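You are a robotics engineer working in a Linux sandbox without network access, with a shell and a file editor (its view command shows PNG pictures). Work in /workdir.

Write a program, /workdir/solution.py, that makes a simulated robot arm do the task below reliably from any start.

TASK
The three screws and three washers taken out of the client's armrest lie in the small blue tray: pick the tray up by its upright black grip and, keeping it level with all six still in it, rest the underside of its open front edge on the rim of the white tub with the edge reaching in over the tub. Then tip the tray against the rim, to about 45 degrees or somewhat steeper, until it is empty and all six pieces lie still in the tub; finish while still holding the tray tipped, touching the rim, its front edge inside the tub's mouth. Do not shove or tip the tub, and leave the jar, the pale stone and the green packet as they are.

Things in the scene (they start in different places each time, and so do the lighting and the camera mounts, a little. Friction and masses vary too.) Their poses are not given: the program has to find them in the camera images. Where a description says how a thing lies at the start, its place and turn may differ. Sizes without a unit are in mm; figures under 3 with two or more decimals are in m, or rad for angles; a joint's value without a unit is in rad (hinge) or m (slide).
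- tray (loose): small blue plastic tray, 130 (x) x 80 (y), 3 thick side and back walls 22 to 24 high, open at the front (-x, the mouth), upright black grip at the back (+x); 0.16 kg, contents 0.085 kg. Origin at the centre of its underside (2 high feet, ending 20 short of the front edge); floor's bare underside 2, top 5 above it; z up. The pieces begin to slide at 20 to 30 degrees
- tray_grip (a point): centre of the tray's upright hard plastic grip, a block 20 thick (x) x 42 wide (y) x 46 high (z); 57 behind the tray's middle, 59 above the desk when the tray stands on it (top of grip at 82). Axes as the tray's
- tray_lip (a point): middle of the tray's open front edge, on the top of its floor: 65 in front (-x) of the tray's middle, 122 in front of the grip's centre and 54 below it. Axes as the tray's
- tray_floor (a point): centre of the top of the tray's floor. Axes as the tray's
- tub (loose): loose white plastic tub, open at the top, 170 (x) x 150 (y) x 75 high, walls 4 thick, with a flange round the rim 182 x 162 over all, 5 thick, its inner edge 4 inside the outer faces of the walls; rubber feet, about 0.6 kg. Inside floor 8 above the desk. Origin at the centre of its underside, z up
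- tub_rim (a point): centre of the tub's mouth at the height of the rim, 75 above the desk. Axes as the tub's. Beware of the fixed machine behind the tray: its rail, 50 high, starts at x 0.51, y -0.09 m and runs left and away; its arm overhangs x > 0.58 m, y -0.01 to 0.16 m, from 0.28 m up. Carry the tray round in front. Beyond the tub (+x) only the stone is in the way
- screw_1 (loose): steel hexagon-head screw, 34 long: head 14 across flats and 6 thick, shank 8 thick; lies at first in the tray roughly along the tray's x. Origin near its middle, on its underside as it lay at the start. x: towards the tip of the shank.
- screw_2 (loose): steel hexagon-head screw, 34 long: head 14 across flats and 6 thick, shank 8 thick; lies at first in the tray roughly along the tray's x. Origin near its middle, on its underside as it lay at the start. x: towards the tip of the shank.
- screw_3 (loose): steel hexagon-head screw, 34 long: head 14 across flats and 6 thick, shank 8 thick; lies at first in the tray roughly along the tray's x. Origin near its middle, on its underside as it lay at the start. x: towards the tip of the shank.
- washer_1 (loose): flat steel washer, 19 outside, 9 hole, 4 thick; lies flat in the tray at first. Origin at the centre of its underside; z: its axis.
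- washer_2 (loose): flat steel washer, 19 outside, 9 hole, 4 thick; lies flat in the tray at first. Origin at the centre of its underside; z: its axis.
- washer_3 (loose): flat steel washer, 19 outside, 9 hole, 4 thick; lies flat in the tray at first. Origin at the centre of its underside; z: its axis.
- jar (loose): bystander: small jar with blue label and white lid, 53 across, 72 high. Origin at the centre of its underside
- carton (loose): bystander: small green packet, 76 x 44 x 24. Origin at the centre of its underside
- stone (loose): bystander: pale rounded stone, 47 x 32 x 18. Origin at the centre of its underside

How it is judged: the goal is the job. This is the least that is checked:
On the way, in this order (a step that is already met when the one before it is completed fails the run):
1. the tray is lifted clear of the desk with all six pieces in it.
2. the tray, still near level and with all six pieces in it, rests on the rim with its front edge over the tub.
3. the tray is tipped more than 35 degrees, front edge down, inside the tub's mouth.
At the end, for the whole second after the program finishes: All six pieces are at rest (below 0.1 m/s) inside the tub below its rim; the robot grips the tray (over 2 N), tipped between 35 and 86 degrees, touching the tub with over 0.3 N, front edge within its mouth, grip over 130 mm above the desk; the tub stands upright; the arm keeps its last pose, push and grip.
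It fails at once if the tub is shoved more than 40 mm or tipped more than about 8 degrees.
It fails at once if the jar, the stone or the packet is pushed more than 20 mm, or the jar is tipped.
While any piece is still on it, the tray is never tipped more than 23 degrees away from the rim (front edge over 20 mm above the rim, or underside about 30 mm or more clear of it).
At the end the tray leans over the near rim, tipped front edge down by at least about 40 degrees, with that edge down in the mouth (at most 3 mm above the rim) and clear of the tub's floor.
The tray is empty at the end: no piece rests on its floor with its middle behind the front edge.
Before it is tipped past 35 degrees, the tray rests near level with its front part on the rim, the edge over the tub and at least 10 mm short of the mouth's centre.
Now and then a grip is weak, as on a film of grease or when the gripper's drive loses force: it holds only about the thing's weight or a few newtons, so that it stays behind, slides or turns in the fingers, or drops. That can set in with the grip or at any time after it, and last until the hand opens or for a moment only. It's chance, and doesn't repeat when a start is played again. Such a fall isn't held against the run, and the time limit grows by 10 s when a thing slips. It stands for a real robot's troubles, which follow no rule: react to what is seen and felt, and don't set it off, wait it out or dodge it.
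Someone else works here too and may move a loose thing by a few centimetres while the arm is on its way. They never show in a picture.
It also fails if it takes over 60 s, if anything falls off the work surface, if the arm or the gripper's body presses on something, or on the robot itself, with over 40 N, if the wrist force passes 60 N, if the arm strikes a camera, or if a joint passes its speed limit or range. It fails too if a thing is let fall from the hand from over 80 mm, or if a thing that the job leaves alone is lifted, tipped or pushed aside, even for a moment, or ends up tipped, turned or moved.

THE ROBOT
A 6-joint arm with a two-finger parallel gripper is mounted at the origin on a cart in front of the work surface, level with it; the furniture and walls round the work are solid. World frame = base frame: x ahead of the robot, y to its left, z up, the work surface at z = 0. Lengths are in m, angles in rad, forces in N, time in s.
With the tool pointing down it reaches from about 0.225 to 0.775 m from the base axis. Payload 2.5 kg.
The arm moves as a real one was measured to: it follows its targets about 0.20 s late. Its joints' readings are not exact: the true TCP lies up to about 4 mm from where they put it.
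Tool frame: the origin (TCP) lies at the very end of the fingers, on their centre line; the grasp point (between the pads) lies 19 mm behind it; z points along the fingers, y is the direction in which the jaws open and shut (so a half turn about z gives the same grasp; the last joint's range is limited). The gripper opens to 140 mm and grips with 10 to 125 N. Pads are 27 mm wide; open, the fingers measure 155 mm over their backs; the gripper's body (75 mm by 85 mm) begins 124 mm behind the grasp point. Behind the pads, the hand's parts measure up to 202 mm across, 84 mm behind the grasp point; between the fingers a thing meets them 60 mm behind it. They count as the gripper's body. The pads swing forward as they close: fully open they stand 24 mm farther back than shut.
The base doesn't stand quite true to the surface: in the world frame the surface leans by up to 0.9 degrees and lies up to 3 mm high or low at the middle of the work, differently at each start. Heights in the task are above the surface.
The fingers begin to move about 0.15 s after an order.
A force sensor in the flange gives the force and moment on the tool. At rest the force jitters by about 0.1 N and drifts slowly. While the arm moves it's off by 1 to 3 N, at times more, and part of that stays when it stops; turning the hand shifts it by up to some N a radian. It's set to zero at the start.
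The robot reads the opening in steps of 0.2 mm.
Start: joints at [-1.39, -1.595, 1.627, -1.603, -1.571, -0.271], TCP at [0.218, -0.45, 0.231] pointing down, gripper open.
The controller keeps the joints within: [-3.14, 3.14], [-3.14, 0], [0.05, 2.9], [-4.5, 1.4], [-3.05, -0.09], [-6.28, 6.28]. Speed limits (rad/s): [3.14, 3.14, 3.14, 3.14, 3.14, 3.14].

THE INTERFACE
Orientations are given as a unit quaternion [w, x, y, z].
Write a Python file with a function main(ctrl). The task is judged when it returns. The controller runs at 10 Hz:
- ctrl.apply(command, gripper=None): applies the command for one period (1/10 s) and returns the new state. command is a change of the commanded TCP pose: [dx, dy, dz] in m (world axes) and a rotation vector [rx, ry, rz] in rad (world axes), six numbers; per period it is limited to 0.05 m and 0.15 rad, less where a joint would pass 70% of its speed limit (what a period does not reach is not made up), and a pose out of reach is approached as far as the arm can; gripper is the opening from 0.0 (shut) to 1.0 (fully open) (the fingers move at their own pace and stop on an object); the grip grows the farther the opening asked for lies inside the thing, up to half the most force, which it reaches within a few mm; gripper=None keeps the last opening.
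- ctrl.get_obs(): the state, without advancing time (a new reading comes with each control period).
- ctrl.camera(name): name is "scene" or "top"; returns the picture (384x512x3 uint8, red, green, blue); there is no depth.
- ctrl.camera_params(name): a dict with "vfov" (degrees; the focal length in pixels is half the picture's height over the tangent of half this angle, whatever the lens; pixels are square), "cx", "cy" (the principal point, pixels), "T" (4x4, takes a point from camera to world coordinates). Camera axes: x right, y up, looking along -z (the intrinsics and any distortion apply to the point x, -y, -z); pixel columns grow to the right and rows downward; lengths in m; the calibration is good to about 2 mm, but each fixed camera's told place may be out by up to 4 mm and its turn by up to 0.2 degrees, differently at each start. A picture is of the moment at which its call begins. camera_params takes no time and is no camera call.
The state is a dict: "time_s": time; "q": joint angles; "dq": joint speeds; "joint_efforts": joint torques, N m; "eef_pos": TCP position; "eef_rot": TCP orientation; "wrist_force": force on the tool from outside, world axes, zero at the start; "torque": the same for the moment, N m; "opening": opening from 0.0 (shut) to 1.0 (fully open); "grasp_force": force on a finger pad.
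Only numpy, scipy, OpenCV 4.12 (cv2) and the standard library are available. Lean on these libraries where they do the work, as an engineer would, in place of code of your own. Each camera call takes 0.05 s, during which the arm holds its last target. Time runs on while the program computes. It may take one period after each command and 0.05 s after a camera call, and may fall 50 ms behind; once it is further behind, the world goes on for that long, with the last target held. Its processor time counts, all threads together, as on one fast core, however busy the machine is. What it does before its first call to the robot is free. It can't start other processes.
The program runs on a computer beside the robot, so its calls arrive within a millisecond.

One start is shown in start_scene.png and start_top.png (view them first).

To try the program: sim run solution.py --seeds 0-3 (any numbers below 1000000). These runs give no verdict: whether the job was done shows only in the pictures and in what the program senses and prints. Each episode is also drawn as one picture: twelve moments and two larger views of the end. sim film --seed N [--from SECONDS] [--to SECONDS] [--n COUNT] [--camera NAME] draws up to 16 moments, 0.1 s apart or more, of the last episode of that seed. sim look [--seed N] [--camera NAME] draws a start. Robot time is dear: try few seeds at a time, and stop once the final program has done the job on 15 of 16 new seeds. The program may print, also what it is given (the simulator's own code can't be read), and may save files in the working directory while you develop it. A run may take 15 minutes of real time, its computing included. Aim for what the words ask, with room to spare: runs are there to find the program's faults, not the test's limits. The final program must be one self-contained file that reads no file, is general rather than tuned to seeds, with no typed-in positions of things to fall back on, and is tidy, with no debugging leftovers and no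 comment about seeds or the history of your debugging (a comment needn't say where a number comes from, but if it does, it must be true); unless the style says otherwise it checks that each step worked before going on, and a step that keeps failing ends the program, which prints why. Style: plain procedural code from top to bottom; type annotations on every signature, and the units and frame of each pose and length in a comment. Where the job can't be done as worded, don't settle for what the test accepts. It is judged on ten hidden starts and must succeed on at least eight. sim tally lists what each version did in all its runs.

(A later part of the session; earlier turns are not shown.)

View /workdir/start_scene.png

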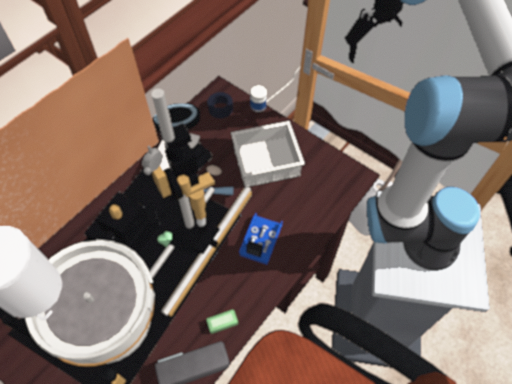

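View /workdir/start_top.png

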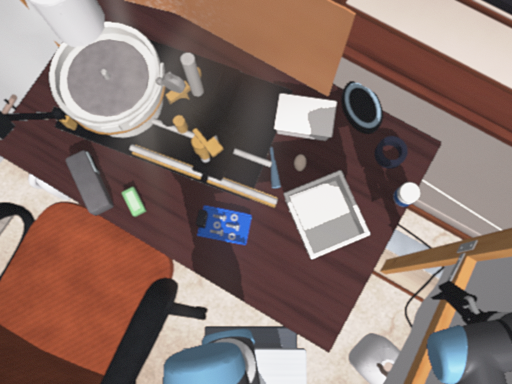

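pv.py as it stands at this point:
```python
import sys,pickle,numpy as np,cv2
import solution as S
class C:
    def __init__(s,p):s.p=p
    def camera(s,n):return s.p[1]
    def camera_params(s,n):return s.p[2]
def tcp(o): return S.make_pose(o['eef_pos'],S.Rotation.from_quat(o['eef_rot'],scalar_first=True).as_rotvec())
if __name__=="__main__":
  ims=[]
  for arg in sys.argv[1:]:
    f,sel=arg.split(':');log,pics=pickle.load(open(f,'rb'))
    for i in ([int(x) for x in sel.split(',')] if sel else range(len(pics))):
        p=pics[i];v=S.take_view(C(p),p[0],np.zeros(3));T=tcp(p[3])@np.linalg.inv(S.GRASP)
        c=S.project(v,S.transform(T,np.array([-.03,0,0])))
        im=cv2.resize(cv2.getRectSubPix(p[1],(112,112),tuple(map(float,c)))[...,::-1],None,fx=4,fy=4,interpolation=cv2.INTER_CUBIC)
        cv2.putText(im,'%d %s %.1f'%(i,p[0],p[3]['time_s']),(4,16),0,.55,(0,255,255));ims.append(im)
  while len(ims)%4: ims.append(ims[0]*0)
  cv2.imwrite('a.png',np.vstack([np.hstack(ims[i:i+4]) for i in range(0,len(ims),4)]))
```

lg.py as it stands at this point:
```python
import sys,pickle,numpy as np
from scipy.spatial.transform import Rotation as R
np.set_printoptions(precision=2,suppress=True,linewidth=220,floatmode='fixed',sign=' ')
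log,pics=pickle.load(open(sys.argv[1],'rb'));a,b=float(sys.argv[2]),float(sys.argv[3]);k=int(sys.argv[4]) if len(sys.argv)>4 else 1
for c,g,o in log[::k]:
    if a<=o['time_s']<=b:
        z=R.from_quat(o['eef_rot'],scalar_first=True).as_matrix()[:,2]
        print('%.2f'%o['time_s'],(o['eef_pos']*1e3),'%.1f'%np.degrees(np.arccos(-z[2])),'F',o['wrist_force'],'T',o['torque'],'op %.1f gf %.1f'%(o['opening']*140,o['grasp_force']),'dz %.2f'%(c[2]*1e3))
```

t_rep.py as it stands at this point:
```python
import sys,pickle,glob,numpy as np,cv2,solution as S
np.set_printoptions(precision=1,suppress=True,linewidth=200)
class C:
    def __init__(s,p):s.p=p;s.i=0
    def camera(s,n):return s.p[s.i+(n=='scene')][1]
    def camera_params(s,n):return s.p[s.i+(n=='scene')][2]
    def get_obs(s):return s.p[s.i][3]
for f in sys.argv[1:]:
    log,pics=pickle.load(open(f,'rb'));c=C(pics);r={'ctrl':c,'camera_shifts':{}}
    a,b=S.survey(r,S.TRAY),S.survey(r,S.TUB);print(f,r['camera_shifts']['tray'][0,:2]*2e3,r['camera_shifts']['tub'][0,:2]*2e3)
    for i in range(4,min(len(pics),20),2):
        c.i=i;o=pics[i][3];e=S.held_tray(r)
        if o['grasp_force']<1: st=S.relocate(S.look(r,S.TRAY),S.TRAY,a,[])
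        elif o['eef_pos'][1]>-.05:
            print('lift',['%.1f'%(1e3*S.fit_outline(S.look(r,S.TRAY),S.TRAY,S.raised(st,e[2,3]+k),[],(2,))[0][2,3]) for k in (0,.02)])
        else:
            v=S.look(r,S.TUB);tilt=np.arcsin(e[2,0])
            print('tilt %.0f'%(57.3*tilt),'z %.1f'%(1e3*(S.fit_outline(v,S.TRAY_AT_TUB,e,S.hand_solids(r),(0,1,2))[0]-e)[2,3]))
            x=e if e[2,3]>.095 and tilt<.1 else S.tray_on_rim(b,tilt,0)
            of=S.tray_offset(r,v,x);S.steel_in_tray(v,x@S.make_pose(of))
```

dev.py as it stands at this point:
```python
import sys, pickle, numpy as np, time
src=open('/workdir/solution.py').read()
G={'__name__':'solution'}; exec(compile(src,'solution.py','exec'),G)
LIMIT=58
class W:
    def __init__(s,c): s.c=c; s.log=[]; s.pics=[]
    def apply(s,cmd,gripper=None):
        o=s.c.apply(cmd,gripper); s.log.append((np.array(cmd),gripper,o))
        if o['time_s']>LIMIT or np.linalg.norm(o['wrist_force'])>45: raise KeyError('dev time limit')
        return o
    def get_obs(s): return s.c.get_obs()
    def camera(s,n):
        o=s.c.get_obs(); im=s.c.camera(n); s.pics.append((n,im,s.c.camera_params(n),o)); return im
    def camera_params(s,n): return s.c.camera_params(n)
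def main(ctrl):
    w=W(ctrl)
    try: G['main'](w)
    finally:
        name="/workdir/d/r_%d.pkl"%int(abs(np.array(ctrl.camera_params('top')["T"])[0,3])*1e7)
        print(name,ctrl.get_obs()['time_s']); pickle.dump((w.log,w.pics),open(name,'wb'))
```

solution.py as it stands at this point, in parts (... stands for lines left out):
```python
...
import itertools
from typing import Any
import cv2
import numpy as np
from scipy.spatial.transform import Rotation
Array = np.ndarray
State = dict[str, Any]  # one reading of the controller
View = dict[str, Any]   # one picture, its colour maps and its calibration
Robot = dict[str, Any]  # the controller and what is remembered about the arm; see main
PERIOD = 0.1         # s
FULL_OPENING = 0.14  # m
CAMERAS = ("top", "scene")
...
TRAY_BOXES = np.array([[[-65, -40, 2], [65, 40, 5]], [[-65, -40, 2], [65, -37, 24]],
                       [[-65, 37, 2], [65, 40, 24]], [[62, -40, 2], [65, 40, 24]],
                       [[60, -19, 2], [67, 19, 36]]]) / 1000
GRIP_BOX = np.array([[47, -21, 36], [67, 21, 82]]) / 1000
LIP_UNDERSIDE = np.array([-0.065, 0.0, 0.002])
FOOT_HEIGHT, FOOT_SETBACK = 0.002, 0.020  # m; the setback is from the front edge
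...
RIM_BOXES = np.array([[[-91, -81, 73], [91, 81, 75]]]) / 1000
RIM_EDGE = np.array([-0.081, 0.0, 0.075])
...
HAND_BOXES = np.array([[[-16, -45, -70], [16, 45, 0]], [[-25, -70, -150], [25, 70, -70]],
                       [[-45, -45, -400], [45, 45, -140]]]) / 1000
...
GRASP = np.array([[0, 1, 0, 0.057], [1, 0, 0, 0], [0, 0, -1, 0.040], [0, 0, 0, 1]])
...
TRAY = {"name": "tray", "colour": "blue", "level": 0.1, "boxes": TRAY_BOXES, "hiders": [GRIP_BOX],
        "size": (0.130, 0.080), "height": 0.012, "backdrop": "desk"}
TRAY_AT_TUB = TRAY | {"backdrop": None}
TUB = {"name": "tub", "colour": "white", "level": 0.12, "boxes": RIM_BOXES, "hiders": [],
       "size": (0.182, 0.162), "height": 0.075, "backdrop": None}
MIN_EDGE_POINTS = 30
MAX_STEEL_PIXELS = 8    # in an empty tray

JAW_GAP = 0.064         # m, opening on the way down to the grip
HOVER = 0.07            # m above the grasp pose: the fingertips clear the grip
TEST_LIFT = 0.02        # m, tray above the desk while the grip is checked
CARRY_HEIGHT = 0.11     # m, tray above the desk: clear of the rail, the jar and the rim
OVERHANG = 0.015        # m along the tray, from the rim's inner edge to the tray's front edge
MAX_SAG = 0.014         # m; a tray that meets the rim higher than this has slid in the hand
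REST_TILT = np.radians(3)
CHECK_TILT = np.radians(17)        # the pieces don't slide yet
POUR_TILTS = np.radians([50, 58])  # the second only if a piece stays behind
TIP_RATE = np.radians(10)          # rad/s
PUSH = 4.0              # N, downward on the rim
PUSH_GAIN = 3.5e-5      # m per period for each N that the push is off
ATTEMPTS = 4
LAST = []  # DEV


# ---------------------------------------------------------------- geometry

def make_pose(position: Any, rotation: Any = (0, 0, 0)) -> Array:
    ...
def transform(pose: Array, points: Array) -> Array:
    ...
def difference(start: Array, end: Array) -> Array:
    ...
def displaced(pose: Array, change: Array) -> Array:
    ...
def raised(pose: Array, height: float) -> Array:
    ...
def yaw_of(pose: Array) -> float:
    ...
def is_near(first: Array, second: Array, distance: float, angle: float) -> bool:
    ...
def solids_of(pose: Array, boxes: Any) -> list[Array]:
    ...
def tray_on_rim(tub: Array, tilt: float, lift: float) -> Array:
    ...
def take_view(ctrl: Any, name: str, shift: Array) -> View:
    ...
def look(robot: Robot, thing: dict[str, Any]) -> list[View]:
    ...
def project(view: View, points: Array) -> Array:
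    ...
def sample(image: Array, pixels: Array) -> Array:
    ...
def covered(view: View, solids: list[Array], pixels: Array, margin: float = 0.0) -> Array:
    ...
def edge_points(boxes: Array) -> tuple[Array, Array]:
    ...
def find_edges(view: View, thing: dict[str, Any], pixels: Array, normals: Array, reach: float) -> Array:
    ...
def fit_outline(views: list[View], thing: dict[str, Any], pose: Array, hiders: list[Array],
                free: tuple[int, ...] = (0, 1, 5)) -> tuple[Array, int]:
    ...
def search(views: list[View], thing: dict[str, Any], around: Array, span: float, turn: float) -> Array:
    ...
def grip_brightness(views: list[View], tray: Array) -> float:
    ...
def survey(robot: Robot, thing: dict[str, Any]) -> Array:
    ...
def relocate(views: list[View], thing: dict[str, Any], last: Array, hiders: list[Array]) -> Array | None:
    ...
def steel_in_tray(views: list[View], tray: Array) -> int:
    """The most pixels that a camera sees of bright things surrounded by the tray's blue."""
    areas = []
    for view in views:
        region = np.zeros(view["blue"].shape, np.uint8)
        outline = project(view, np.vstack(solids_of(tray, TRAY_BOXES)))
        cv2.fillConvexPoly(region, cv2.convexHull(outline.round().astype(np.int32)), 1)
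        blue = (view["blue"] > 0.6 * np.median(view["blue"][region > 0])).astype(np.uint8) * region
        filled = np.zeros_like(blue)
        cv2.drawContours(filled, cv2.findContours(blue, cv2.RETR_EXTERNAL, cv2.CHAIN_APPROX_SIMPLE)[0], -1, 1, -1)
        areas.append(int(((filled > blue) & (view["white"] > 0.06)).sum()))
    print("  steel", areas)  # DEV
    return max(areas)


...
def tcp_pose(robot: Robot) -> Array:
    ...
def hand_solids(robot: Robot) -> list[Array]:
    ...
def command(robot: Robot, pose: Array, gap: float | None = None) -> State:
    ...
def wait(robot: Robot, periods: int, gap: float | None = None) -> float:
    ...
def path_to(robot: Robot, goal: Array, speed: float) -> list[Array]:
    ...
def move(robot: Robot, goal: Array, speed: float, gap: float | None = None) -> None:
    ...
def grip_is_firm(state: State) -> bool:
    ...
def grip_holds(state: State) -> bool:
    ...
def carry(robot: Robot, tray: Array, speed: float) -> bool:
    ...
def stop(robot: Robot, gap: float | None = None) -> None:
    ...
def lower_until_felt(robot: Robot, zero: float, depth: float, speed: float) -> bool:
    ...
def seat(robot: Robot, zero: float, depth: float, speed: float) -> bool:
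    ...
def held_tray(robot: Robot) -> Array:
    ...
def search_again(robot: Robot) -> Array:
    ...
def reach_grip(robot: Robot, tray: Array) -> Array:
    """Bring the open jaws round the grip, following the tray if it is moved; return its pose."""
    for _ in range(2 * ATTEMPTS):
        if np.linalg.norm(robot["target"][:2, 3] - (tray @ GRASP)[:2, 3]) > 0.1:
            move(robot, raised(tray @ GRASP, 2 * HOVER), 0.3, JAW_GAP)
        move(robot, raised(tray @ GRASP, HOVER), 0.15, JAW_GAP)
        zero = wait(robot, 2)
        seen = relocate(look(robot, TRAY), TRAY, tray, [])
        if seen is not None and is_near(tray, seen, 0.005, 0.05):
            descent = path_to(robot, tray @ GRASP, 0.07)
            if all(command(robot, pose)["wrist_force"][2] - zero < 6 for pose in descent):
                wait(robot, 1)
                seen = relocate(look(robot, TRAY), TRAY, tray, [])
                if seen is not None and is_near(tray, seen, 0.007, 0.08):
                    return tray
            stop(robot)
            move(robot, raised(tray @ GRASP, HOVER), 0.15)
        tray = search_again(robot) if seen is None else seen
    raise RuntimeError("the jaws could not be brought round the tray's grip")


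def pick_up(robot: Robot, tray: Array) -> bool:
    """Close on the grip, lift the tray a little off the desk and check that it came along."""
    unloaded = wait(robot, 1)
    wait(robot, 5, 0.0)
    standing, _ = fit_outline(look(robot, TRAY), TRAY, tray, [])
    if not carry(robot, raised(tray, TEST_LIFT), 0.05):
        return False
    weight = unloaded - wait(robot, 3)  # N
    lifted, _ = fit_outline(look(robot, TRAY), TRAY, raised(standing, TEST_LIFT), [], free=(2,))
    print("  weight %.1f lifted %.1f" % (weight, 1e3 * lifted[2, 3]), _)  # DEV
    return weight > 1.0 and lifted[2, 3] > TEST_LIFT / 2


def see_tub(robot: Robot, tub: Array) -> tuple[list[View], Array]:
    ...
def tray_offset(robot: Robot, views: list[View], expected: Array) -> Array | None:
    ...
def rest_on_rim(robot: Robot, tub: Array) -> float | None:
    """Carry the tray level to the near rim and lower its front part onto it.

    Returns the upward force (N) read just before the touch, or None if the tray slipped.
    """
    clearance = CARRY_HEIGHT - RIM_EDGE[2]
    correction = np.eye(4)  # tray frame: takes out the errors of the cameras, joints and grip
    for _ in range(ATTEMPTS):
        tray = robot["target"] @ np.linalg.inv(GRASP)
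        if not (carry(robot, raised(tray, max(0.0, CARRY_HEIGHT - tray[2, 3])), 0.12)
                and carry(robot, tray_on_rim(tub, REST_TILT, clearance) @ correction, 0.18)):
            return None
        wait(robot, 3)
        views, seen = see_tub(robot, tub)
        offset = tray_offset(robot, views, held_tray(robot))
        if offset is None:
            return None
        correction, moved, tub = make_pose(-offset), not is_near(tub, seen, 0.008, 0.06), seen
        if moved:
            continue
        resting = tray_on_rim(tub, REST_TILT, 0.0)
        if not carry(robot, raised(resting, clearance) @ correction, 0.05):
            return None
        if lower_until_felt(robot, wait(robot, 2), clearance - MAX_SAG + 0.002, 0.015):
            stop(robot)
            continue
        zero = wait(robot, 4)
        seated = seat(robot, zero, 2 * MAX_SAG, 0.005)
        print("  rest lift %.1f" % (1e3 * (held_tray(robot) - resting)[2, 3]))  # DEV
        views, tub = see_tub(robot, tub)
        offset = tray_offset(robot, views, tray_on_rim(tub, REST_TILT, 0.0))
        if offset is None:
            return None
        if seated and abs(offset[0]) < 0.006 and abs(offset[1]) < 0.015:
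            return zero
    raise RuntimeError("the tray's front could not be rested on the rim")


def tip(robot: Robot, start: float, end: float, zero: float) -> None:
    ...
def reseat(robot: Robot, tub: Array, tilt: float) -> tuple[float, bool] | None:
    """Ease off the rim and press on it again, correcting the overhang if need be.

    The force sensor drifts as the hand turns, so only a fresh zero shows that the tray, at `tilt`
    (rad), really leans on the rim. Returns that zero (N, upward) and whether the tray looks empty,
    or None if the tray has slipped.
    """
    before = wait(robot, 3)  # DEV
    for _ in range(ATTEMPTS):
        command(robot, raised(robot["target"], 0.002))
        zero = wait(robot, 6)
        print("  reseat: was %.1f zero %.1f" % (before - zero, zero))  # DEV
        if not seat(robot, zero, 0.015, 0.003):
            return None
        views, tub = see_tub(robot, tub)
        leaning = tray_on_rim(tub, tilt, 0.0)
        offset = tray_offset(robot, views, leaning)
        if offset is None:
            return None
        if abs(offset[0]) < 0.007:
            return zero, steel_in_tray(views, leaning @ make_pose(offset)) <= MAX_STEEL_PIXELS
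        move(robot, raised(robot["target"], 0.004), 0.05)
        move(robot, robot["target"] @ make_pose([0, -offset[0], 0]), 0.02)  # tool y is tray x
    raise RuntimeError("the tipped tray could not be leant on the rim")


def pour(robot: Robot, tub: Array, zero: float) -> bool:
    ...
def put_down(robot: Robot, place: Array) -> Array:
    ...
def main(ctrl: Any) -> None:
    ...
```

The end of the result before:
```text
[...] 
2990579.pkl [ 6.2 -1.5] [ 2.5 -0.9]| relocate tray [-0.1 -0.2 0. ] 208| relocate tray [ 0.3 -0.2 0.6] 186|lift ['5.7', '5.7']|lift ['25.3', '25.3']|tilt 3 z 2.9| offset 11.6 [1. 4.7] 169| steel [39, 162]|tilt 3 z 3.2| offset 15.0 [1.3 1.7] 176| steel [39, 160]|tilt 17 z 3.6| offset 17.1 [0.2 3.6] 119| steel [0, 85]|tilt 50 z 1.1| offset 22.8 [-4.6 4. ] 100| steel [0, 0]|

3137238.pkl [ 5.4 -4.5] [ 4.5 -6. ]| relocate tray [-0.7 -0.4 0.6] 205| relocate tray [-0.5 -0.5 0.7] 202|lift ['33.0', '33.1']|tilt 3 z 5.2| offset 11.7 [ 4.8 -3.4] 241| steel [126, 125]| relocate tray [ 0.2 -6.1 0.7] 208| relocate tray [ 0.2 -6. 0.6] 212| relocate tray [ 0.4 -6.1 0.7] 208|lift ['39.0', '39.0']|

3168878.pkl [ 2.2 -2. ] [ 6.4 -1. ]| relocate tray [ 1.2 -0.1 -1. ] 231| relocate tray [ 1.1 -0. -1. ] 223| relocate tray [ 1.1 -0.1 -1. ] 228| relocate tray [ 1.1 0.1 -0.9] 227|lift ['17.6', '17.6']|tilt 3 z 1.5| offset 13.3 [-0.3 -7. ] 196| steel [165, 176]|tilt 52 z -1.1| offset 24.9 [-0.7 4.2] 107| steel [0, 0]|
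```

```bash
cd /workdir; python3 - <<'E'
s=open('solution.py').read()
def rep(a,b):
    global s
    assert s.count(a)==1,(a,s.count(a)); s=s.replace(a,b)
rep("TRAY, tray, [])\n    if not carry","TRAY, tray, [], free=(0, 1, 2))\n    if not carry")
rep("[], free=(2,))","[], free=(0, 1, 2))")
rep("1e3 * lifted[2, 3])","1e3 * (lifted - standing)[2, 3])")
rep("and lifted[2, 3] > TEST","and lifted[2, 3] - standing[2, 3] > TEST")
rep("if abs(offset[0]) < 0.007:","if -0.012 < offset[0] < 0.006:")
open('solution.py','w').write(s)
E
sim run dev.py --seeds 4,5,7,8 | grep -v drawn
```

```text
seed 4: ran (29.34 s, 0.54 s of it while the program computed)
  peaks (forces smoothed over 0.04 s; joint_speed as a share of its limit): {'wrist_N': 6.63, 'joint_speed': 0.69}
  printed:
      start [465. 167.] 99 [ 449. -257.] -13
      relocate tray [-0.6 -0.4  0.   0.   0.   0.6] 205
      relocate tray [-0.5 -0.4  0.   0.   0.   0.7] 201
      weight 2.5 lifted 17.5 222
      relocate tub [-0.   0.1  0.   0.   0.  -0.2] 454
      offset 12.1 [ 4.7 -3.4] 222
      seat 17.7 push 3.2
      rest lift 2.4
      relocate tub [-0. -0.  0.  0.  0.  0.] 456
      offset 17.9 [0.5 3.6] 216
      tipped, lift change -0.2
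      reseat: was 3.3 zero -0.5
      seat 21.9 push 3.0
      relocate tub [ 0.   0.1  0.   0.   0.  -0.1] 368
      offset 22.0 [-0.6  5.5] 116
      steel [0, 0]
      tipped, lift change -1.6
      reseat: was 2.2 zero 0.9
      seat 27.8 push 2.8
      relocate tub [ 0.2  0.1  0.   0.   0.  -0.1] 297
      offset 28.0 [-4.7  5.7] 174
      steel [0, 0]
    Done: the tray is empty and leans on the rim.
    /workdir/d/r_3137238.pkl 27.9833
seed 5: ran (30.78 s, 0.48 s of it while the program computed)
  peaks (forces smoothed over 0.04 s; joint_speed as a share of its limit): {'wrist_N': 4.98, 'joint_speed': 0.65}
  printed:
      start [447. 169.] 72 [ 546. -261.] -20
      relocate tray [-0.4  0.4  0.   0.   0.  -0.1] 124
      relocate tray [ 0.8  0.1  0.   0.   0.  -0.2] 139
      weight 2.7 lifted 18.8 134
      relocate tub [ 0.1  0.   0.   0.   0.  -0.1] 328
      offset 12.4 [-0.4  4.5] 80
      seat 19.3 push 3.4
      rest lift -4.3
      relocate tub [-0.1  0.   0.   0.   0.   0. ] 327
      offset 19.4 [ 1.9 -5.9] 98
      tipped, lift change -0.6
      reseat: was 4.1 zero -2.1
      seat 23.5 push 3.1
      relocate tub [ 0.9 -0.1  0.   0.   0.   0.2] 220
      offset 23.7 [ 1.1 -6.6] 95
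      steel [1, 0]
      tipped, lift change -1.8
      reseat: was 6.1 zero -4.7
      seat 29.3 push 3.3
      relocate tub [ 0.2  0.1  0.   0.   0.  -0.1] 248
      offset 29.4 [-1. -6.] 212
      steel [0, 0]
    Done: the tray is empty and leans on the rim.
    /workdir/d/r_2758841.pkl 29.4333
seed 7: ran (29.64 s, 0.64 s of it while the program computed)
  peaks (forces smoothed over 0.04 s; joint_speed as a share of its limit): {'wrist_N': 4.5, 'joint_speed': 0.65}
  printed:
      start [441. 106.] 119 [ 554. -252.] -3
      relocate tray [-0.2 -0.5  0.   0.   0.   0.3] 274
      relocate tray [-0.2 -0.5  0.   0.   0.   0.3] 271
      weight 2.9 lifted 18.8 279
      relocate tub [ 0.1 -0.   0.   0.   0.   0.1] 387
      offset 11.6 [ 1.3 -3.9] 109
      seat 18.2 push 3.7
      rest lift -3.4
      relocate tub [-0.  0.  0.  0.  0. -0.] 397
      offset 18.4 [ 1.1 -1.5] 184
      tipped, lift change -0.6
      reseat: was 3.7 zero -3.1
      seat 22.3 push 3.3
      relocate tub [0.6 0.3 0.  0.  0.  0.1] 295
      offset 22.4 [1.1 0.7] 92
      steel [213, 0]
      tipped, lift change -1.9
      reseat: was 6.0 zero -5.4
      seat 28.1 push 3.6
      relocate tub [-0.1  0.1  0.   0.   0.   0. ] 272
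      offset 28.3 [-3.7  1.6] 181
      steel [0, 0]
    Done: the tray is empty and leans on the rim.
    /workdir/d/r_2921810.pkl 28.2917
seed 8: ran (29.03 s, 0.13 s of it while the program computed)
  peaks (forces smoothed over 0.04 s; joint_speed as a share of its limit): {'wrist_N': 7.2, 'joint_speed': 0.61}
  printed:
      start [461.  62.] 85 [ 442. -162.] 3
      relocate tray [ 0.3 -0.2  0.   0.   0.  -0. ] 185
      relocate tray [ 0.6 -0.4  0.   0.   0.  -0.1] 189
      weight 2.2 lifted 17.8 193
      relocate tub [ 0.1  0.   0.   0.   0.  -0. ] 475
      offset 11.7 [0.3 0.3] 186
      seat 17.4 push 3.7
      rest lift 1.1
      relocate tub [-0. -0.  0.  0.  0.  0.] 478
      offset 17.5 [ 0. -0.] 193
      tipped, lift change -0.4
      reseat: was 2.3 zero 0.1
      seat 21.5 push 3.4
      relocate tub [ 0.2  0.2  0.   0.   0.  -0.1] 362
      offset 21.6 [1.5 1. ] 96
      steel [0, 0]
      tipped, lift change -1.8
      reseat: was -0.0 zero 2.2
      seat 27.6 push 3.9
      relocate tub [-0.   0.4  0.   0.   0.   0. ] 280
      offset 27.7 [-1.4  0.6] 156
      steel [0, 0]
    Done: the tray is empty and leans on the rim.
    /workdir/d/r_2816237.pkl 27.7333
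4 run
```

```bash
cd /workdir; python3 pv.py d/r_3137238.pkl:16,17,18,19 d/r_2758841.pkl:16,17,18,19 d/r_2921810.pkl:16,17,18,19 d/r_2816237.pkl:16,17,18,19; python3 lg.py d/r_2816237.pkl 11.5 28 2 | cut -c1-130
```

View /workdir/a.png

```text
11.63 [ 256.38 -169.82  155.13] 3.0 F [-1.42  2.26 -2.05] T [-0.01 -0.05  0.05] op 18.5 gf 60.8 dz 0.00
11.93 [ 256.20 -170.08  155.13] 3.0 F [-1.42  2.21 -2.10] T [-0.00 -0.07  0.04] op 18.5 gf 60.8 dz -0.01
12.13 [ 256.36 -169.92  155.10] 3.0 F [-1.58  2.09 -1.73] T [ 0.02 -0.06  0.04] op 18.5 gf 60.8 dz -0.00
12.33 [ 256.51 -169.82  155.12] 3.0 F [-1.65  2.36 -1.91] T [ 0.01 -0.07  0.05] op 18.5 gf 60.8 dz 0.00
12.53 [ 256.54 -169.82  154.36] 3.0 F [-1.49  2.06 -2.03] T [ 0.01 -0.06  0.04] op 18.5 gf 60.8 dz -1.50
12.73 [ 256.55 -169.80  151.83] 3.0 F [-1.24  2.22 -1.66] T [ 0.02 -0.07  0.03] op 18.5 gf 60.8 dz -1.50
12.93 [ 256.52 -169.79  148.88] 3.0 F [-1.37  2.56 -1.92] T [ 0.02 -0.07  0.06] op 18.5 gf 60.8 dz -1.50
13.13 [ 256.54 -169.80  145.90] 3.0 F [-1.65  2.22 -2.06] T [ 0.01 -0.08  0.03] op 18.5 gf 60.8 dz -1.50
13.33 [ 256.51 -169.80  142.88] 3.0 F [-1.43  2.44 -1.91] T [ 0.01 -0.07  0.03] op 18.5 gf 60.8 dz -1.50
13.53 [ 256.55 -169.81  139.92] 3.0 F [-1.38  1.84 -1.65] T [ 0.01 -0.07  0.06] op 18.5 gf 60.8 dz -1.50
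13.73 [ 256.53 -169.79  136.89] 3.0 F [-1.96  2.49 -1.79] T [ 0.01 -0.07  0.05] op 18.5 gf 60.8 dz -1.50
13.93 [ 256.51 -169.77  133.96] 3.0 F [-1.55  2.58 -1.58] T [ 0.02 -0.06  0.06] op 18.5 gf 60.8 dz 0.00
14.13 [ 256.50 -169.78  132.80] 3.0 F [-1.65  2.41 -1.65] T [-0.01 -0.07  0.04] op 18.5 gf 60.8 dz 0.00
14.33 [ 256.53 -169.78  132.60] 3.0 F [-1.62  2.61 -1.74] T [ 0.02 -0.06  0.04] op 18.5 gf 60.8 dz -0.50
14.53 [ 256.52 -169.79  131.97] 3.0 F [-1.42  2.34 -1.59] T [ 0.01 -0.06  0.06] op 18.5 gf 60.8 dz -0.50
14.73 [ 256.53 -169.82  131.03] 3.0 F [-1.56  2.12 -1.65] T [-0.01 -0.07  0.04] op 18.5 gf 60.8 dz -0.50
14.93 [ 256.52 -169.78  130.03] 3.0 F [-1.73  2.33 -1.98] T [ 0.02 -0.07  0.05] op 18.5 gf 60.8 dz -0.50
15.13 [ 256.51 -169.78  129.04] 3.0 F [-1.63  2.23 -1.62] T [ 0.01 -0.07  0.05] op 18.5 gf 60.8 dz -0.50
15.33 [ 256.53 -169.77  128.04] 3.0 F [-2.05  2.30 -1.74] T [ 0.00 -0.07  0.04] op 18.5 gf 60.8 dz -0.50
15.53 [ 256.52 -169.77  127.01] 3.0 F [-1.66  2.53 -1.77] T [ 0.00 -0.06  0.04] op 18.5 gf 60.8 dz -0.50
15.73 [ 256.51 -169.76  126.04] 3.0 F [-1.89  2.18 -1.92] T [ 0.00 -0.06  0.06] op 18.5 gf 60.8 dz -0.50
15.93 [ 256.53 -169.79  125.07] 3.0 F [-1.57  2.32 -1.65] T [ 0.01 -0.08  0.04] op 18.5 gf 60.8 dz -0.50
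16.13 [ 256.55 -169.81  124.06] 3.0 F [-1.63  1.97 -1.83] T [ 0.01 -0.07  0.03] op 18.5 gf 60.8 dz -0.50
16.33 [ 256.54 -169.80  123.05] 3.0 F [-1.52  2.22 -1.59] T [ 0.01 -0.06  0.06] op 18.5 gf 60.8 dz -0.50
16.53 [ 256.52 -169.80  122.05] 3.0 F [-1.71  2.20 -1.58] T [ 0.01 -0.06  0.04] op 18.5 gf 60.8 dz -0.50
16.73 [ 256.46 -169.85  121.24] 3.0 F [-4.43  3.72  3.25] T [ 0.39  0.70  0.08] op 18.5 gf 61.4 dz 0.77
16.93 [ 256.47 -169.85  121.38] 3.0 F [-3.48  3.23  1.34] T [ 0.25  0.39  0.06] op 18.5 gf 61.1 dz -0.01
17.13 [ 256.46 -169.83  121.40] 3.0 F [-3.10  2.96  1.01] T [ 0.21  0.33  0.07] op 18.5 gf 61.1 dz -0.05
17.33 [ 256.48 -169.83  121.36] 3.0 F [-3.52  3.14  1.84] T [ 0.29  0.40  0.07] op 18.5 gf 61.2 dz -0.03
17.63 [ 256.49 -169.79  121.38] 3.1 F [-3.75  3.27  1.53] T [ 0.31  0.41  0.08] op 18.5 gf 61.2 dz 1.73
17.83 [ 257.45 -169.75  123.51] 4.3 F [-2.83  3.16  0.29] T [ 0.27  0.18  0.07] op 18.5 gf 61.1 dz 1.64
18.03 [ 259.02 -169.66  126.62] 6.2 F [-2.80  3.44  0.79] T [ 0.30  0.12  0.06] op 18.5 gf 61.1 dz 1.62
18.23 [ 260.79 -169.56  129.87] 8.2 F [-2.66  3.06  1.38] T [ 0.40  0.10  0.06] op 18.5 gf 61.1 dz 1.60
18.43 [ 262.68 -169.45  133.06] 10.2 F [-2.65  3.07  1.55] T [ 0.48  0.07  0.05] op 18.5 gf 61.2 dz 1.58
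18.63 [ 264.71 -169.38  136.23] 12.2 F [-2.53  3.54  1.94] T [ 0.52  0.03  0.04] op 18.5 gf 61.2 dz 1.56
18.83 [ 266.84 -169.28  139.35] 14.2 F [-2.56  3.84  1.98] T [ 0.55 -0.03  0.01] op 18.5 gf 61.2 dz 1.52
19.03 [ 269.03 -169.19  142.31] 16.1 F [-2.18  2.97  2.29] T [ 0.46 -0.15  0.00] op 18.5 gf 61.1 dz 0.00
19.23 [ 269.99 -169.15  143.49] 16.9 F [-2.32  4.00  2.35] T [ 0.53 -0.07 -0.01] op 18.5 gf 61.1 dz 0.00
19.43 [ 270.19 -169.20  144.51] 17.0 F [-1.08  2.06  0.39] T [ 0.06 -0.68  0.05] op 18.5 gf 63.0 dz 0.00
19.63 [ 270.22 -169.24  145.47] 17.0 F [-1.06  2.40  0.41] T [ 0.07 -0.69  0.04] op 18.5 gf 63.4 dz 0.00
19.83 [ 270.23 -169.25  145.63] 17.0 F [-1.16  2.47  0.26] T [ 0.07 -0.69  0.03] op 18.5 gf 63.3 dz 0.00
20.03 [ 270.24 -169.27  145.65] 17.0 F [-1.07  2.59  0.08] T [ 0.07 -0.69  0.04] op 18.5 gf 63.3 dz -0.30
20.23 [ 270.24 -169.26  145.27] 17.0 F [-1.05  2.32  0.27] T [ 0.06 -0.69  0.04] op 18.5 gf 63.3 dz -0.30
20.43 [ 270.23 -169.24  144.71] 17.0 F [-1.23  2.34  0.28] T [ 0.07 -0.69  0.03] op 18.5 gf 63.3 dz -0.30
20.63 [ 270.23 -169.22  144.10] 17.0 F [-0.88  2.23  0.24] T [ 0.06 -0.68  0.04] op 18.5 gf 63.3 dz -0.30
20.83 [ 270.18 -169.30  143.67] 17.0 F [-2.10  2.76  3.65] T [ 0.21 -0.16  0.02] op 18.5 gf 63.5 dz 0.52
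21.03 [ 270.20 -169.27  143.78] 17.0 F [-2.02  2.47  1.97] T [ 0.15 -0.36  0.02] op 18.5 gf 63.4 dz -0.05
21.23 [ 270.18 -169.26  143.74] 17.0 F [-1.84  2.61  2.68] T [ 0.16 -0.33  0.02] op 18.5 gf 63.4 dz -0.07
21.43 [ 270.19 -169.29  143.67] 17.0 F [-1.98  2.62  3.49] T [ 0.20 -0.20  0.02] op 18.5 gf 63.5 dz -0.04
21.73 [ 270.19 -169.25  143.71] 17.1 F [-2.67  2.70  3.79] T [ 0.26 -0.10  0.02] op 18.5 gf 63.5 dz 1.53
21.93 [ 271.71 -169.20  145.56] 18.3 F [-2.43  2.61  3.29] T [ 0.27 -0.19  0.01] op 18.5 gf 63.5 dz 1.45
22.13 [ 274.10 -169.08  148.32] 20.3 F [-2.65  2.90  3.75] T [ 0.32 -0.09 -0.01] op 18.5 gf 63.5 dz 1.45
22.33 [ 276.76 -168.94  151.19] 22.3 F [-1.58  2.91  3.54] T [ 0.28 -0.31 -0.02] op 18.5 gf 63.5 dz 1.49
22.53 [ 279.62 -168.84  154.09] 24.4 F [-1.11  3.10  2.22] T [ 0.21 -0.68  0.00] op 18.5 gf 63.4 dz 1.39
22.73 [ 282.51 -168.72  156.87] 26.4 F [-0.60  2.27  1.93] T [ 0.16 -0.95  0.01] op 18.5 gf 63.3 dz 1.31
22.93 [ 285.54 -168.60  159.52] 28.5 F [ 0.08  2.49  2.06] T [ 0.12 -1.12  0.01] op 18.5 gf 63.3 dz 1.24
23.13 [ 288.65 -168.47  162.03] 30.5 F [ 0.70  2.29  2.37] T [ 0.13 -1.22  0.02] op 18.5 gf 63.3 dz 1.19
23.33 [ 291.84 -168.33  164.46] 32.6 F [ 0.16  2.16  1.84] T [ 0.11 -1.28  0.01] op 18.5 gf 63.3 dz 1.15
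23.53 [ 295.11 -168.17  166.75] 34.7 F [ 0.62  1.98  2.08] T [ 0.13 -1.37  0.01] op 18.5 gf 63.3 dz 1.09
23.73 [ 298.45 -168.03  168.93] 36.7 F [ 1.31  2.58  2.31] T [ 0.15 -1.45  0.01] op 18.5 gf 63.3 dz 1.02
23.93 [ 301.89 -167.89  171.00] 38.8 F [ 1.45  2.21  2.74] T [ 0.16 -1.51  0.00] op 18.5 gf 63.3 dz 0.95
24.13 [ 305.41 -167.71  172.92] 40.9 F [ 1.37  1.98  2.42] T [ 0.15 -1.58  0.01] op 18.5 gf 63.3 dz 0.91
24.33 [ 308.99 -167.55  174.77] 42.9 F [ 1.26  2.25  2.32] T [ 0.15 -1.64 -0.01] op 18.5 gf 63.3 dz 0.83
24.53 [ 312.66 -167.40  176.44] 45.0 F [ 1.48  2.51  2.34] T [ 0.16 -1.71 -0.01] op 18.5 gf 63.2 dz 0.77
24.73 [ 316.36 -167.21  178.01] 47.0 F [ 1.75  2.30  1.95] T [ 0.17 -1.77 -0.01] op 18.5 gf 63.2 dz 0.69
24.93 [ 320.03 -167.07  179.32] 49.1 F [ 2.11  2.38  1.82] T [ 0.17 -1.88 -0.03] op 18.5 gf 63.2 dz 0.00
25.13 [ 321.54 -167.00  179.83] 49.9 F [ 2.39  2.41  2.35] T [ 0.17 -1.88 -0.01] op 18.5 gf 63.2 dz 0.00
25.33 [ 321.73 -166.98  180.84] 50.0 F [ 2.33  2.34  2.27] T [ 0.17 -1.86 -0.02] op 18.5 gf 63.2 dz 0.00
25.53 [ 321.79 -166.99  181.80] 50.0 F [ 1.97  2.51  2.11] T [ 0.17 -1.85 -0.01] op 18.5 gf 63.2 dz 0.00
25.73 [ 321.80 -166.98  181.95] 50.0 F [ 1.89  2.20  2.32] T [ 0.17 -1.87 -0.02] op 18.5 gf 63.2 dz 0.00
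25.93 [ 321.78 -166.98  181.95] 50.0 F [ 1.79  2.16  2.23] T [ 0.17 -1.85 -0.02] op 18.5 gf 63.2 dz -0.30
26.13 [ 321.80 -166.98  181.60] 50.0 F [ 1.92  2.43  2.30] T [ 0.17 -1.87 -0.02] op 18.5 gf 63.2 dz -0.30
26.33 [ 321.82 -166.99  181.03] 50.0 F [ 2.16  2.30  2.12] T [ 0.16 -1.87 -0.01] op 18.5 gf 63.2 dz -0.30
26.53 [ 321.77 -167.00  180.44] 50.0 F [ 2.35  2.38  2.31] T [ 0.17 -1.86 -0.02] op 18.5 gf 63.2 dz -0.30
26.73 [ 321.81 -166.99  179.84] 50.0 F [ 2.58  2.34  3.01] T [ 0.19 -1.86 -0.02] op 18.5 gf 63.3 dz -0.30
26.93 [ 321.81 -167.03  179.41] 50.0 F [ 3.00  2.66  5.76] T [ 0.19 -1.39 -0.05] op 18.5 gf 63.6 dz 0.48
27.13 [ 321.85 -167.02  179.48] 50.0 F [ 2.91  2.56  4.13] T [ 0.18 -1.70 -0.03] op 18.5 gf 63.4 dz -0.05
27.33 [ 321.84 -167.02  179.47] 50.0 F [ 3.13  2.49  4.33] T [ 0.18 -1.65 -0.03] op 18.5 gf 63.4 dz -0.07
27.53 [ 321.82 -167.03  179.39] 50.0 F [ 3.19  2.84  5.68] T [ 0.20 -1.42 -0.06] op 18.5 gf 63.6 dz -0.04
```

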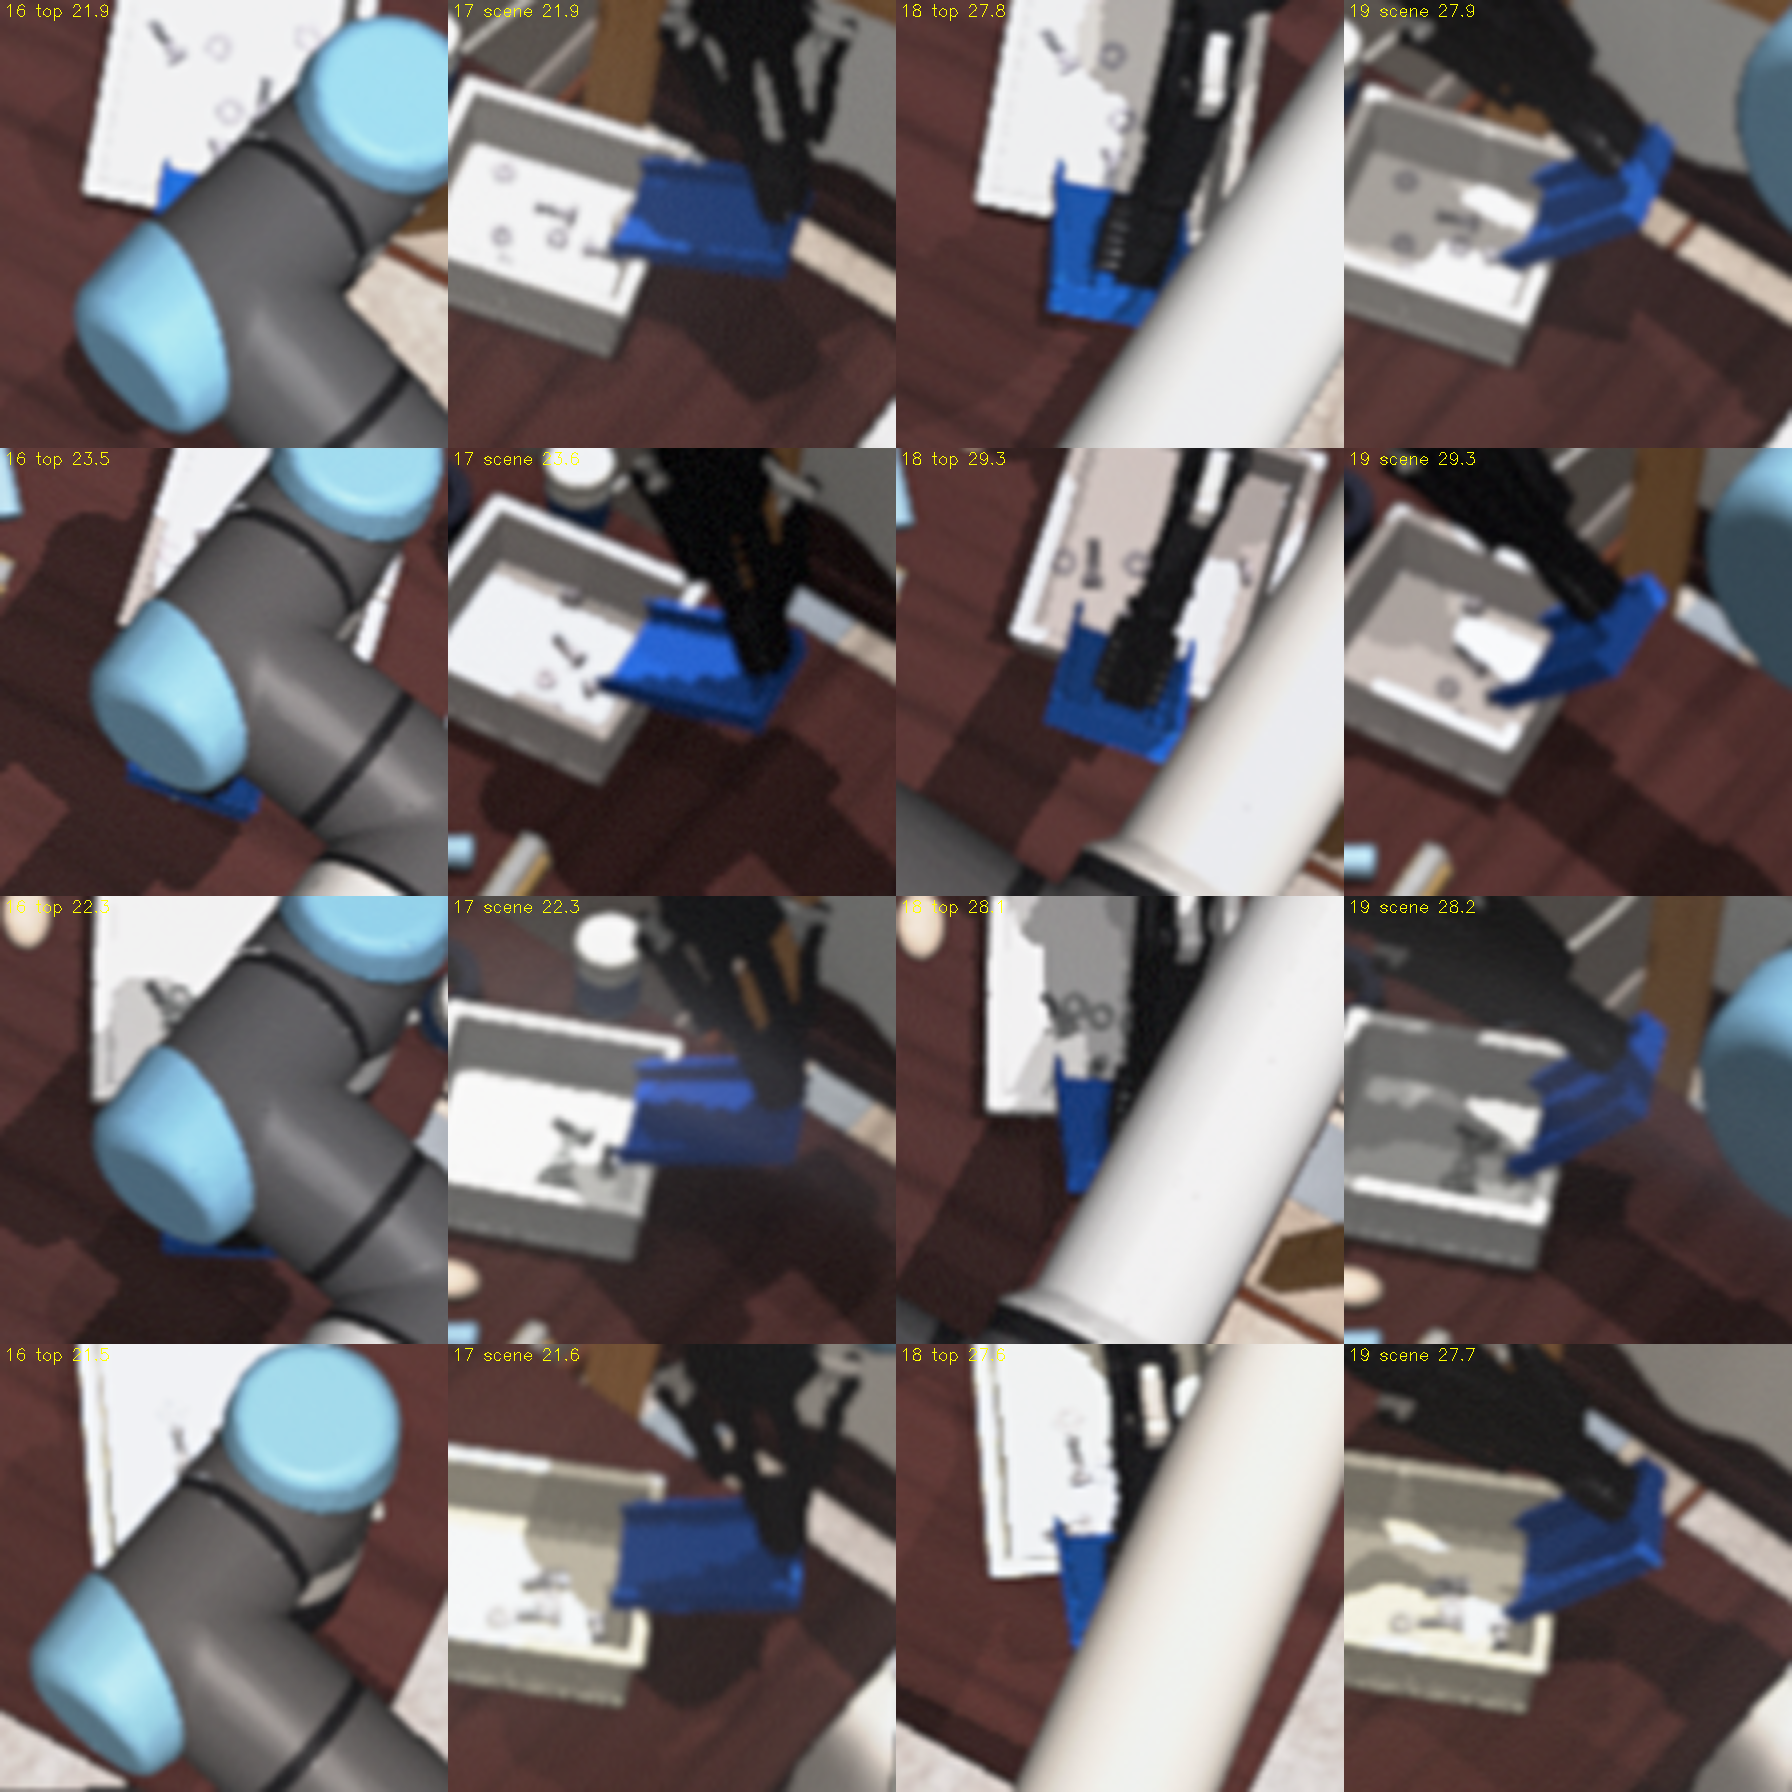

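```bash
cd /workdir; python3 - <<'E'
s=open('solution.py').read()
def rep(a,b):
    global s
    assert s.count(a)==1,(a,s.count(a)); s=s.replace(a,b)
rep("CHECK_TILT = np.radians(17)        # the pieces don't slide yet","CHECK_TILT = np.radians(30)        # where the overhang and the push are checked on the way")
rep("PUSH = 4.0 ","PUSH = 5.0 ")
rep("PUSH_GAIN = 3.5e-5 ","PUSH_GAIN = 4e-5   ")
rep("CARRY_HEIGHT = 0.11     #","CARRY_HEIGHT = 0.105    #")
rep('''(view["blue"] > 0.6 * np.median(view["blue"][region > 0]))''','''(view["blue"] > TRAY["level"])''')
rep('''        if lower_until_felt(robot, wait(robot, 2), clearance - MAX_SAG + 0.002, 0.015):
            stop(robot)
            continue
        zero = wait(robot, 4)
        seated = seat(robot, zero, 2 * MAX_SAG, 0.005)
''','''        zero = wait(robot, 2)
        if lower_until_felt(robot, zero, clearance - 0.009, 0.015):
            stop(robot)
        seated = seat(robot, zero, (robot["target"] - resting @ GRASP)[2, 3] + 0.015, 0.005)
''')
rep('''        if offset is None:
            return None
        if seated and''','''        if offset is None or (held_tray(robot) - resting)[2, 3] > MAX_SAG:
            return None
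        if seated and''')
open('solution.py','w').write(s)
E
OMP_NUM_THREADS=1 python3 t_rep.py d/r_*.pkl | grep -E "steel|tilt|d/r"| cut -c1-17| tr '\n' ' ' | sed 's/d\/r_/\n/g; s/  */ /g'
cat > dev.py <<'E'
import sys, pickle, numpy as np, time, json, os
src=open('/workdir/solution.py').read()
G={'__name__':'solution'}; exec(compile(src,'solution.py','exec'),G)
F=json.load(open('/workdir/fault.json')) if os.path.exists('/workdir/fault.json') else {}
class W:
    def __init__(s,c): s.c=c; s.log=[]; s.pics=[]; s.want=1; s.t0=None; s.over=False
    def apply(s,cmd,gripper=None):
        t=s.c.get_obs()['time_s']
        if gripper is not None: s.want=gripper
        if s.want==0 and s.t0 is None: s.t0=t
        if s.t0 is not None and s.want>0: s.over=True
        if 'gap' in F and s.t0 is not None and not s.over:
            gripper=F['gap']/140 if F['at']<=t-s.t0<F['at']+F['for'] else s.want
        o=s.c.apply(cmd,gripper); s.log.append((np.array(cmd),gripper,o))
        if o['time_s']>58.5 or np.linalg.norm(o['wrist_force'])>45: raise KeyError('dev limit')
        return o
    def get_obs(s): return s.c.get_obs()
    def camera(s,n):
        o=s.c.get_obs(); im=s.c.camera(n); s.pics.append((n,im,s.c.camera_params(n),o)); return im
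    def camera_params(s,n): return s.c.camera_params(n)
if 'shift' in F:
    sv=G['survey'];n=[0]
    def survey(r,t):
        n[0]+=1;p=sv(r,t)
        return p@G['make_pose']([F['shift'][0],F['shift'][1],0],[0,0,F['shift'][2]]) if n[0]<=2 else p
    G['survey']=survey
def main(ctrl):
    w=W(ctrl)
    try: G['main'](w)
    finally:
        name="/workdir/d/r_%d.pkl"%int(abs(np.array(ctrl.camera_params('top')["T"])[0,3])*1e7)
        print(name,ctrl.get_obs()['time_s']); pickle.dump((w.log,w.pics),open(name,'wb'))
E
echo '{"gap":24,"at":3.6,"for":0.5}' > fault.json; sim run dev.py --seeds 9
echo '{"shift":[-0.03,0.03,0.25]}' > fault.json; sim run dev.py --seeds 10;  rm fault.json
```

```text

2661069.pkl [ tilt 3 z 1.6 steel [78, 202] tilt 52 z 0.6 steel [0, 0] 
2674077.pkl [ tilt 3 z 1.5 steel [109, 218 tilt 52 z 3.8 steel [0, 0] 
2695679.pkl [ tilt 3 z -2.3 steel [45, 157] tilt 52 z -1.5 steel [0, 0] 
2742491.pkl [ tilt 3 z 6.4 steel [61, 169] tilt 52 z 8.7 steel [0, 0] 
2758841.pkl [ tilt 3 z 13.1 steel [0, 143] tilt 3 z 10.1 steel [0, 132] tilt 17 z 9.4 steel [0, 0] tilt 50 z 9.8 steel [0, 0] 
2793210.pkl [ tilt 3 z 2.5 steel [75, 108] tilt 52 z 4.9 steel [0, 0] 
2807717.pkl [ tilt 3 z -2.7 steel [46, 158] tilt 52 z -2.2 steel [0, 0] 
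2816237.pkl [ tilt 3 z 4.7 steel [53, 242] tilt 3 z 4.5 steel [48, 253] tilt 17 z -3.4 steel [0, 0] tilt 50 z 2.4 steel [0, 0] 
2921810.pkl [ tilt 3 z 9.3 steel [40, 14] tilt 3 z 7.1 steel [38, 17] tilt 17 z 8.3 steel [0, 0] tilt 50 z 6.3 steel [0, 0] 
2980294.pkl [ tilt 3 z 5.6 steel [38, 155] tilt 3 z 6.2 steel [35, 144] tilt 52 z 3.0 steel [0, 0] 
2990579.pkl [ tilt 3 z 2.9 steel [51, 171] tilt 3 z 3.2 steel [51, 170] tilt 17 z 3.6 steel [0, 90] tilt 50 z 1.1 steel [0, 0] 
3137238.pkl [ tilt 3 z 5.4 steel [128, 134 tilt 3 z 4.5 steel [81, 128] tilt 17 z -0.3 steel [0, 0] tilt 50 z 0.1 steel [0, 0] 
3168878.pkl [ tilt 3 z 1.5 steel [182, 185 tilt 52 z -1.1 steel [0, 0] seed 9: ran (39.88 s, 0.38 s of it while the program computed)
  peaks (forces smoothed over 0.04 s; joint_speed as a share of its limit): {'wrist_N': 5.25, 'joint_speed': 0.65}
  printed:
      start [481. 134.] 116 [ 507. -270.] 7
      relocate tray [1.  0.2 0.  0.  0.  0.1] 205
      relocate tray [0.9 0.  0.  0.  0.  0.2] 194
      weight 3.1 lifted 19.2 205
    The tray slipped: setting it down to grip it again.
      put down {'time_s': 9.525, 'grasp_force': 0.0, 'opening': 0.169}
    The tray has fallen: looking for it.
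      relocate tray [-0.  -0.1  0.   0.   0.  -0.1] 262
      relocate tray [ 0.1 -0.1  0.   0.   0.  -0.1] 243
      weight 2.2 lifted 19.0 269
      relocate tub [ 0.  0.  0.  0.  0. -0.] 457
      offset 23.9 [ 0.6 -3.1] 191
      seat 28.4 push 4.7
      rest lift 2.2
      relocate tub [-0.1 -0.   0.   0.   0.  -0. ] 456
      offset 28.6 [-0.3  0.3] 191
      tipped, lift change -1.1
      reseat: was 4.3 zero -3.3
      seat 33.7 push 4.7
      relocate tub [0.2 0.2 0.  0.  0.  0.1] 331
      offset 33.8 [-0.1  0.8] 152
      steel [0, 0]
      tipped, lift change -1.6
      reseat: was 4.4 zero -3.9
      seat 38.4 push 4.8
      relocate tub [-0.1  0.   0.   0.   0.   0.1] 306
      offset 38.5 [-0.4  2.2] 111
      steel [0, 0]
    Done: the tray is empty and leans on the rim.
    /workdir/d/r_2858300.pkl 38.5333
seed 9 drawn, picture: /workdir/pics/film_36_9.png
1 run
seed 10: ran (50.88 s, 0.28 s of it while the program computed)
  peaks (forces smoothed over 0.04 s; joint_speed as a share of its limit): {'wrist_N': 4.61, 'joint_speed': 0.65}
  printed:
      start [432. 112.] 121 [ 495. -187.] 16
      relocate tray [ 19.9  37.1   0.    0.    0.  -14.1] 311
      relocate tray [-0.2 -0.2  0.   0.   0.   0.8] 202
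      relocate tray [-0.2 -0.1  0.   0.   0.   0.8] 194
      weight 2.7 lifted 19.2 210
    The tray slipped: setting it down to grip it again.
      put down {'time_s': 11.125, 'grasp_force': 14.984, 'opening': 0.141}
      relocate tray [-0.1 -0.1  0.   0.   0.   0.9] 200
      relocate tray [-0.2  0.   0.   0.   0.   0.9] 192
    The tray slipped: setting it down to grip it again.
      put down {'time_s': 22.425, 'grasp_force': 3.765, 'opening': 0.142}
      relocate tray [-0.2 -0.1  0.   0.   0.   0.9] 202
      relocate tray [-0.2  0.   0.   0.   0.   0.8] 196
      weight 2.4 lifted 19.4 211
      relocate tub [ 30.9 -29.2   0.    0.    0.  -14.3] 507
      offset 32.5 [ 0.1 -2.5] 213
      relocate tub [ 0.2  0.   0.   0.   0.  -0.1] 438
      offset 33.9 [ 2.6 -1.6] 207
      seat 39.2 push 4.8
      rest lift -1.9
      relocate tub [ 0.  0.  0.  0.  0. -0.] 435
      offset 39.3 [ 0.  -1.3] 225
      tipped, lift change -0.7
      reseat: was 2.5 zero -0.2
      seat 44.5 push 4.1
      relocate tub [ 31.  -29.    0.    0.    0.  -14.3] 267
      offset 44.6 [-2.6 -1.3] 192
      steel [0, 0]
      tipped, lift change -1.0
      reseat: was 0.5 zero 0.6
      seat 49.4 push 3.3
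      relocate tub [ 31.  -28.9   0.    0.    0.  -14.2] 269
      offset 49.5 [-5.5  0.6] 170
      steel [0, 0]
    Done: the tray is empty and leans on the rim.
    /workdir/d/r_3021960.pkl 49.525
seed 10 drawn, picture: /workdir/pics/film_37_10.png
1 run
```

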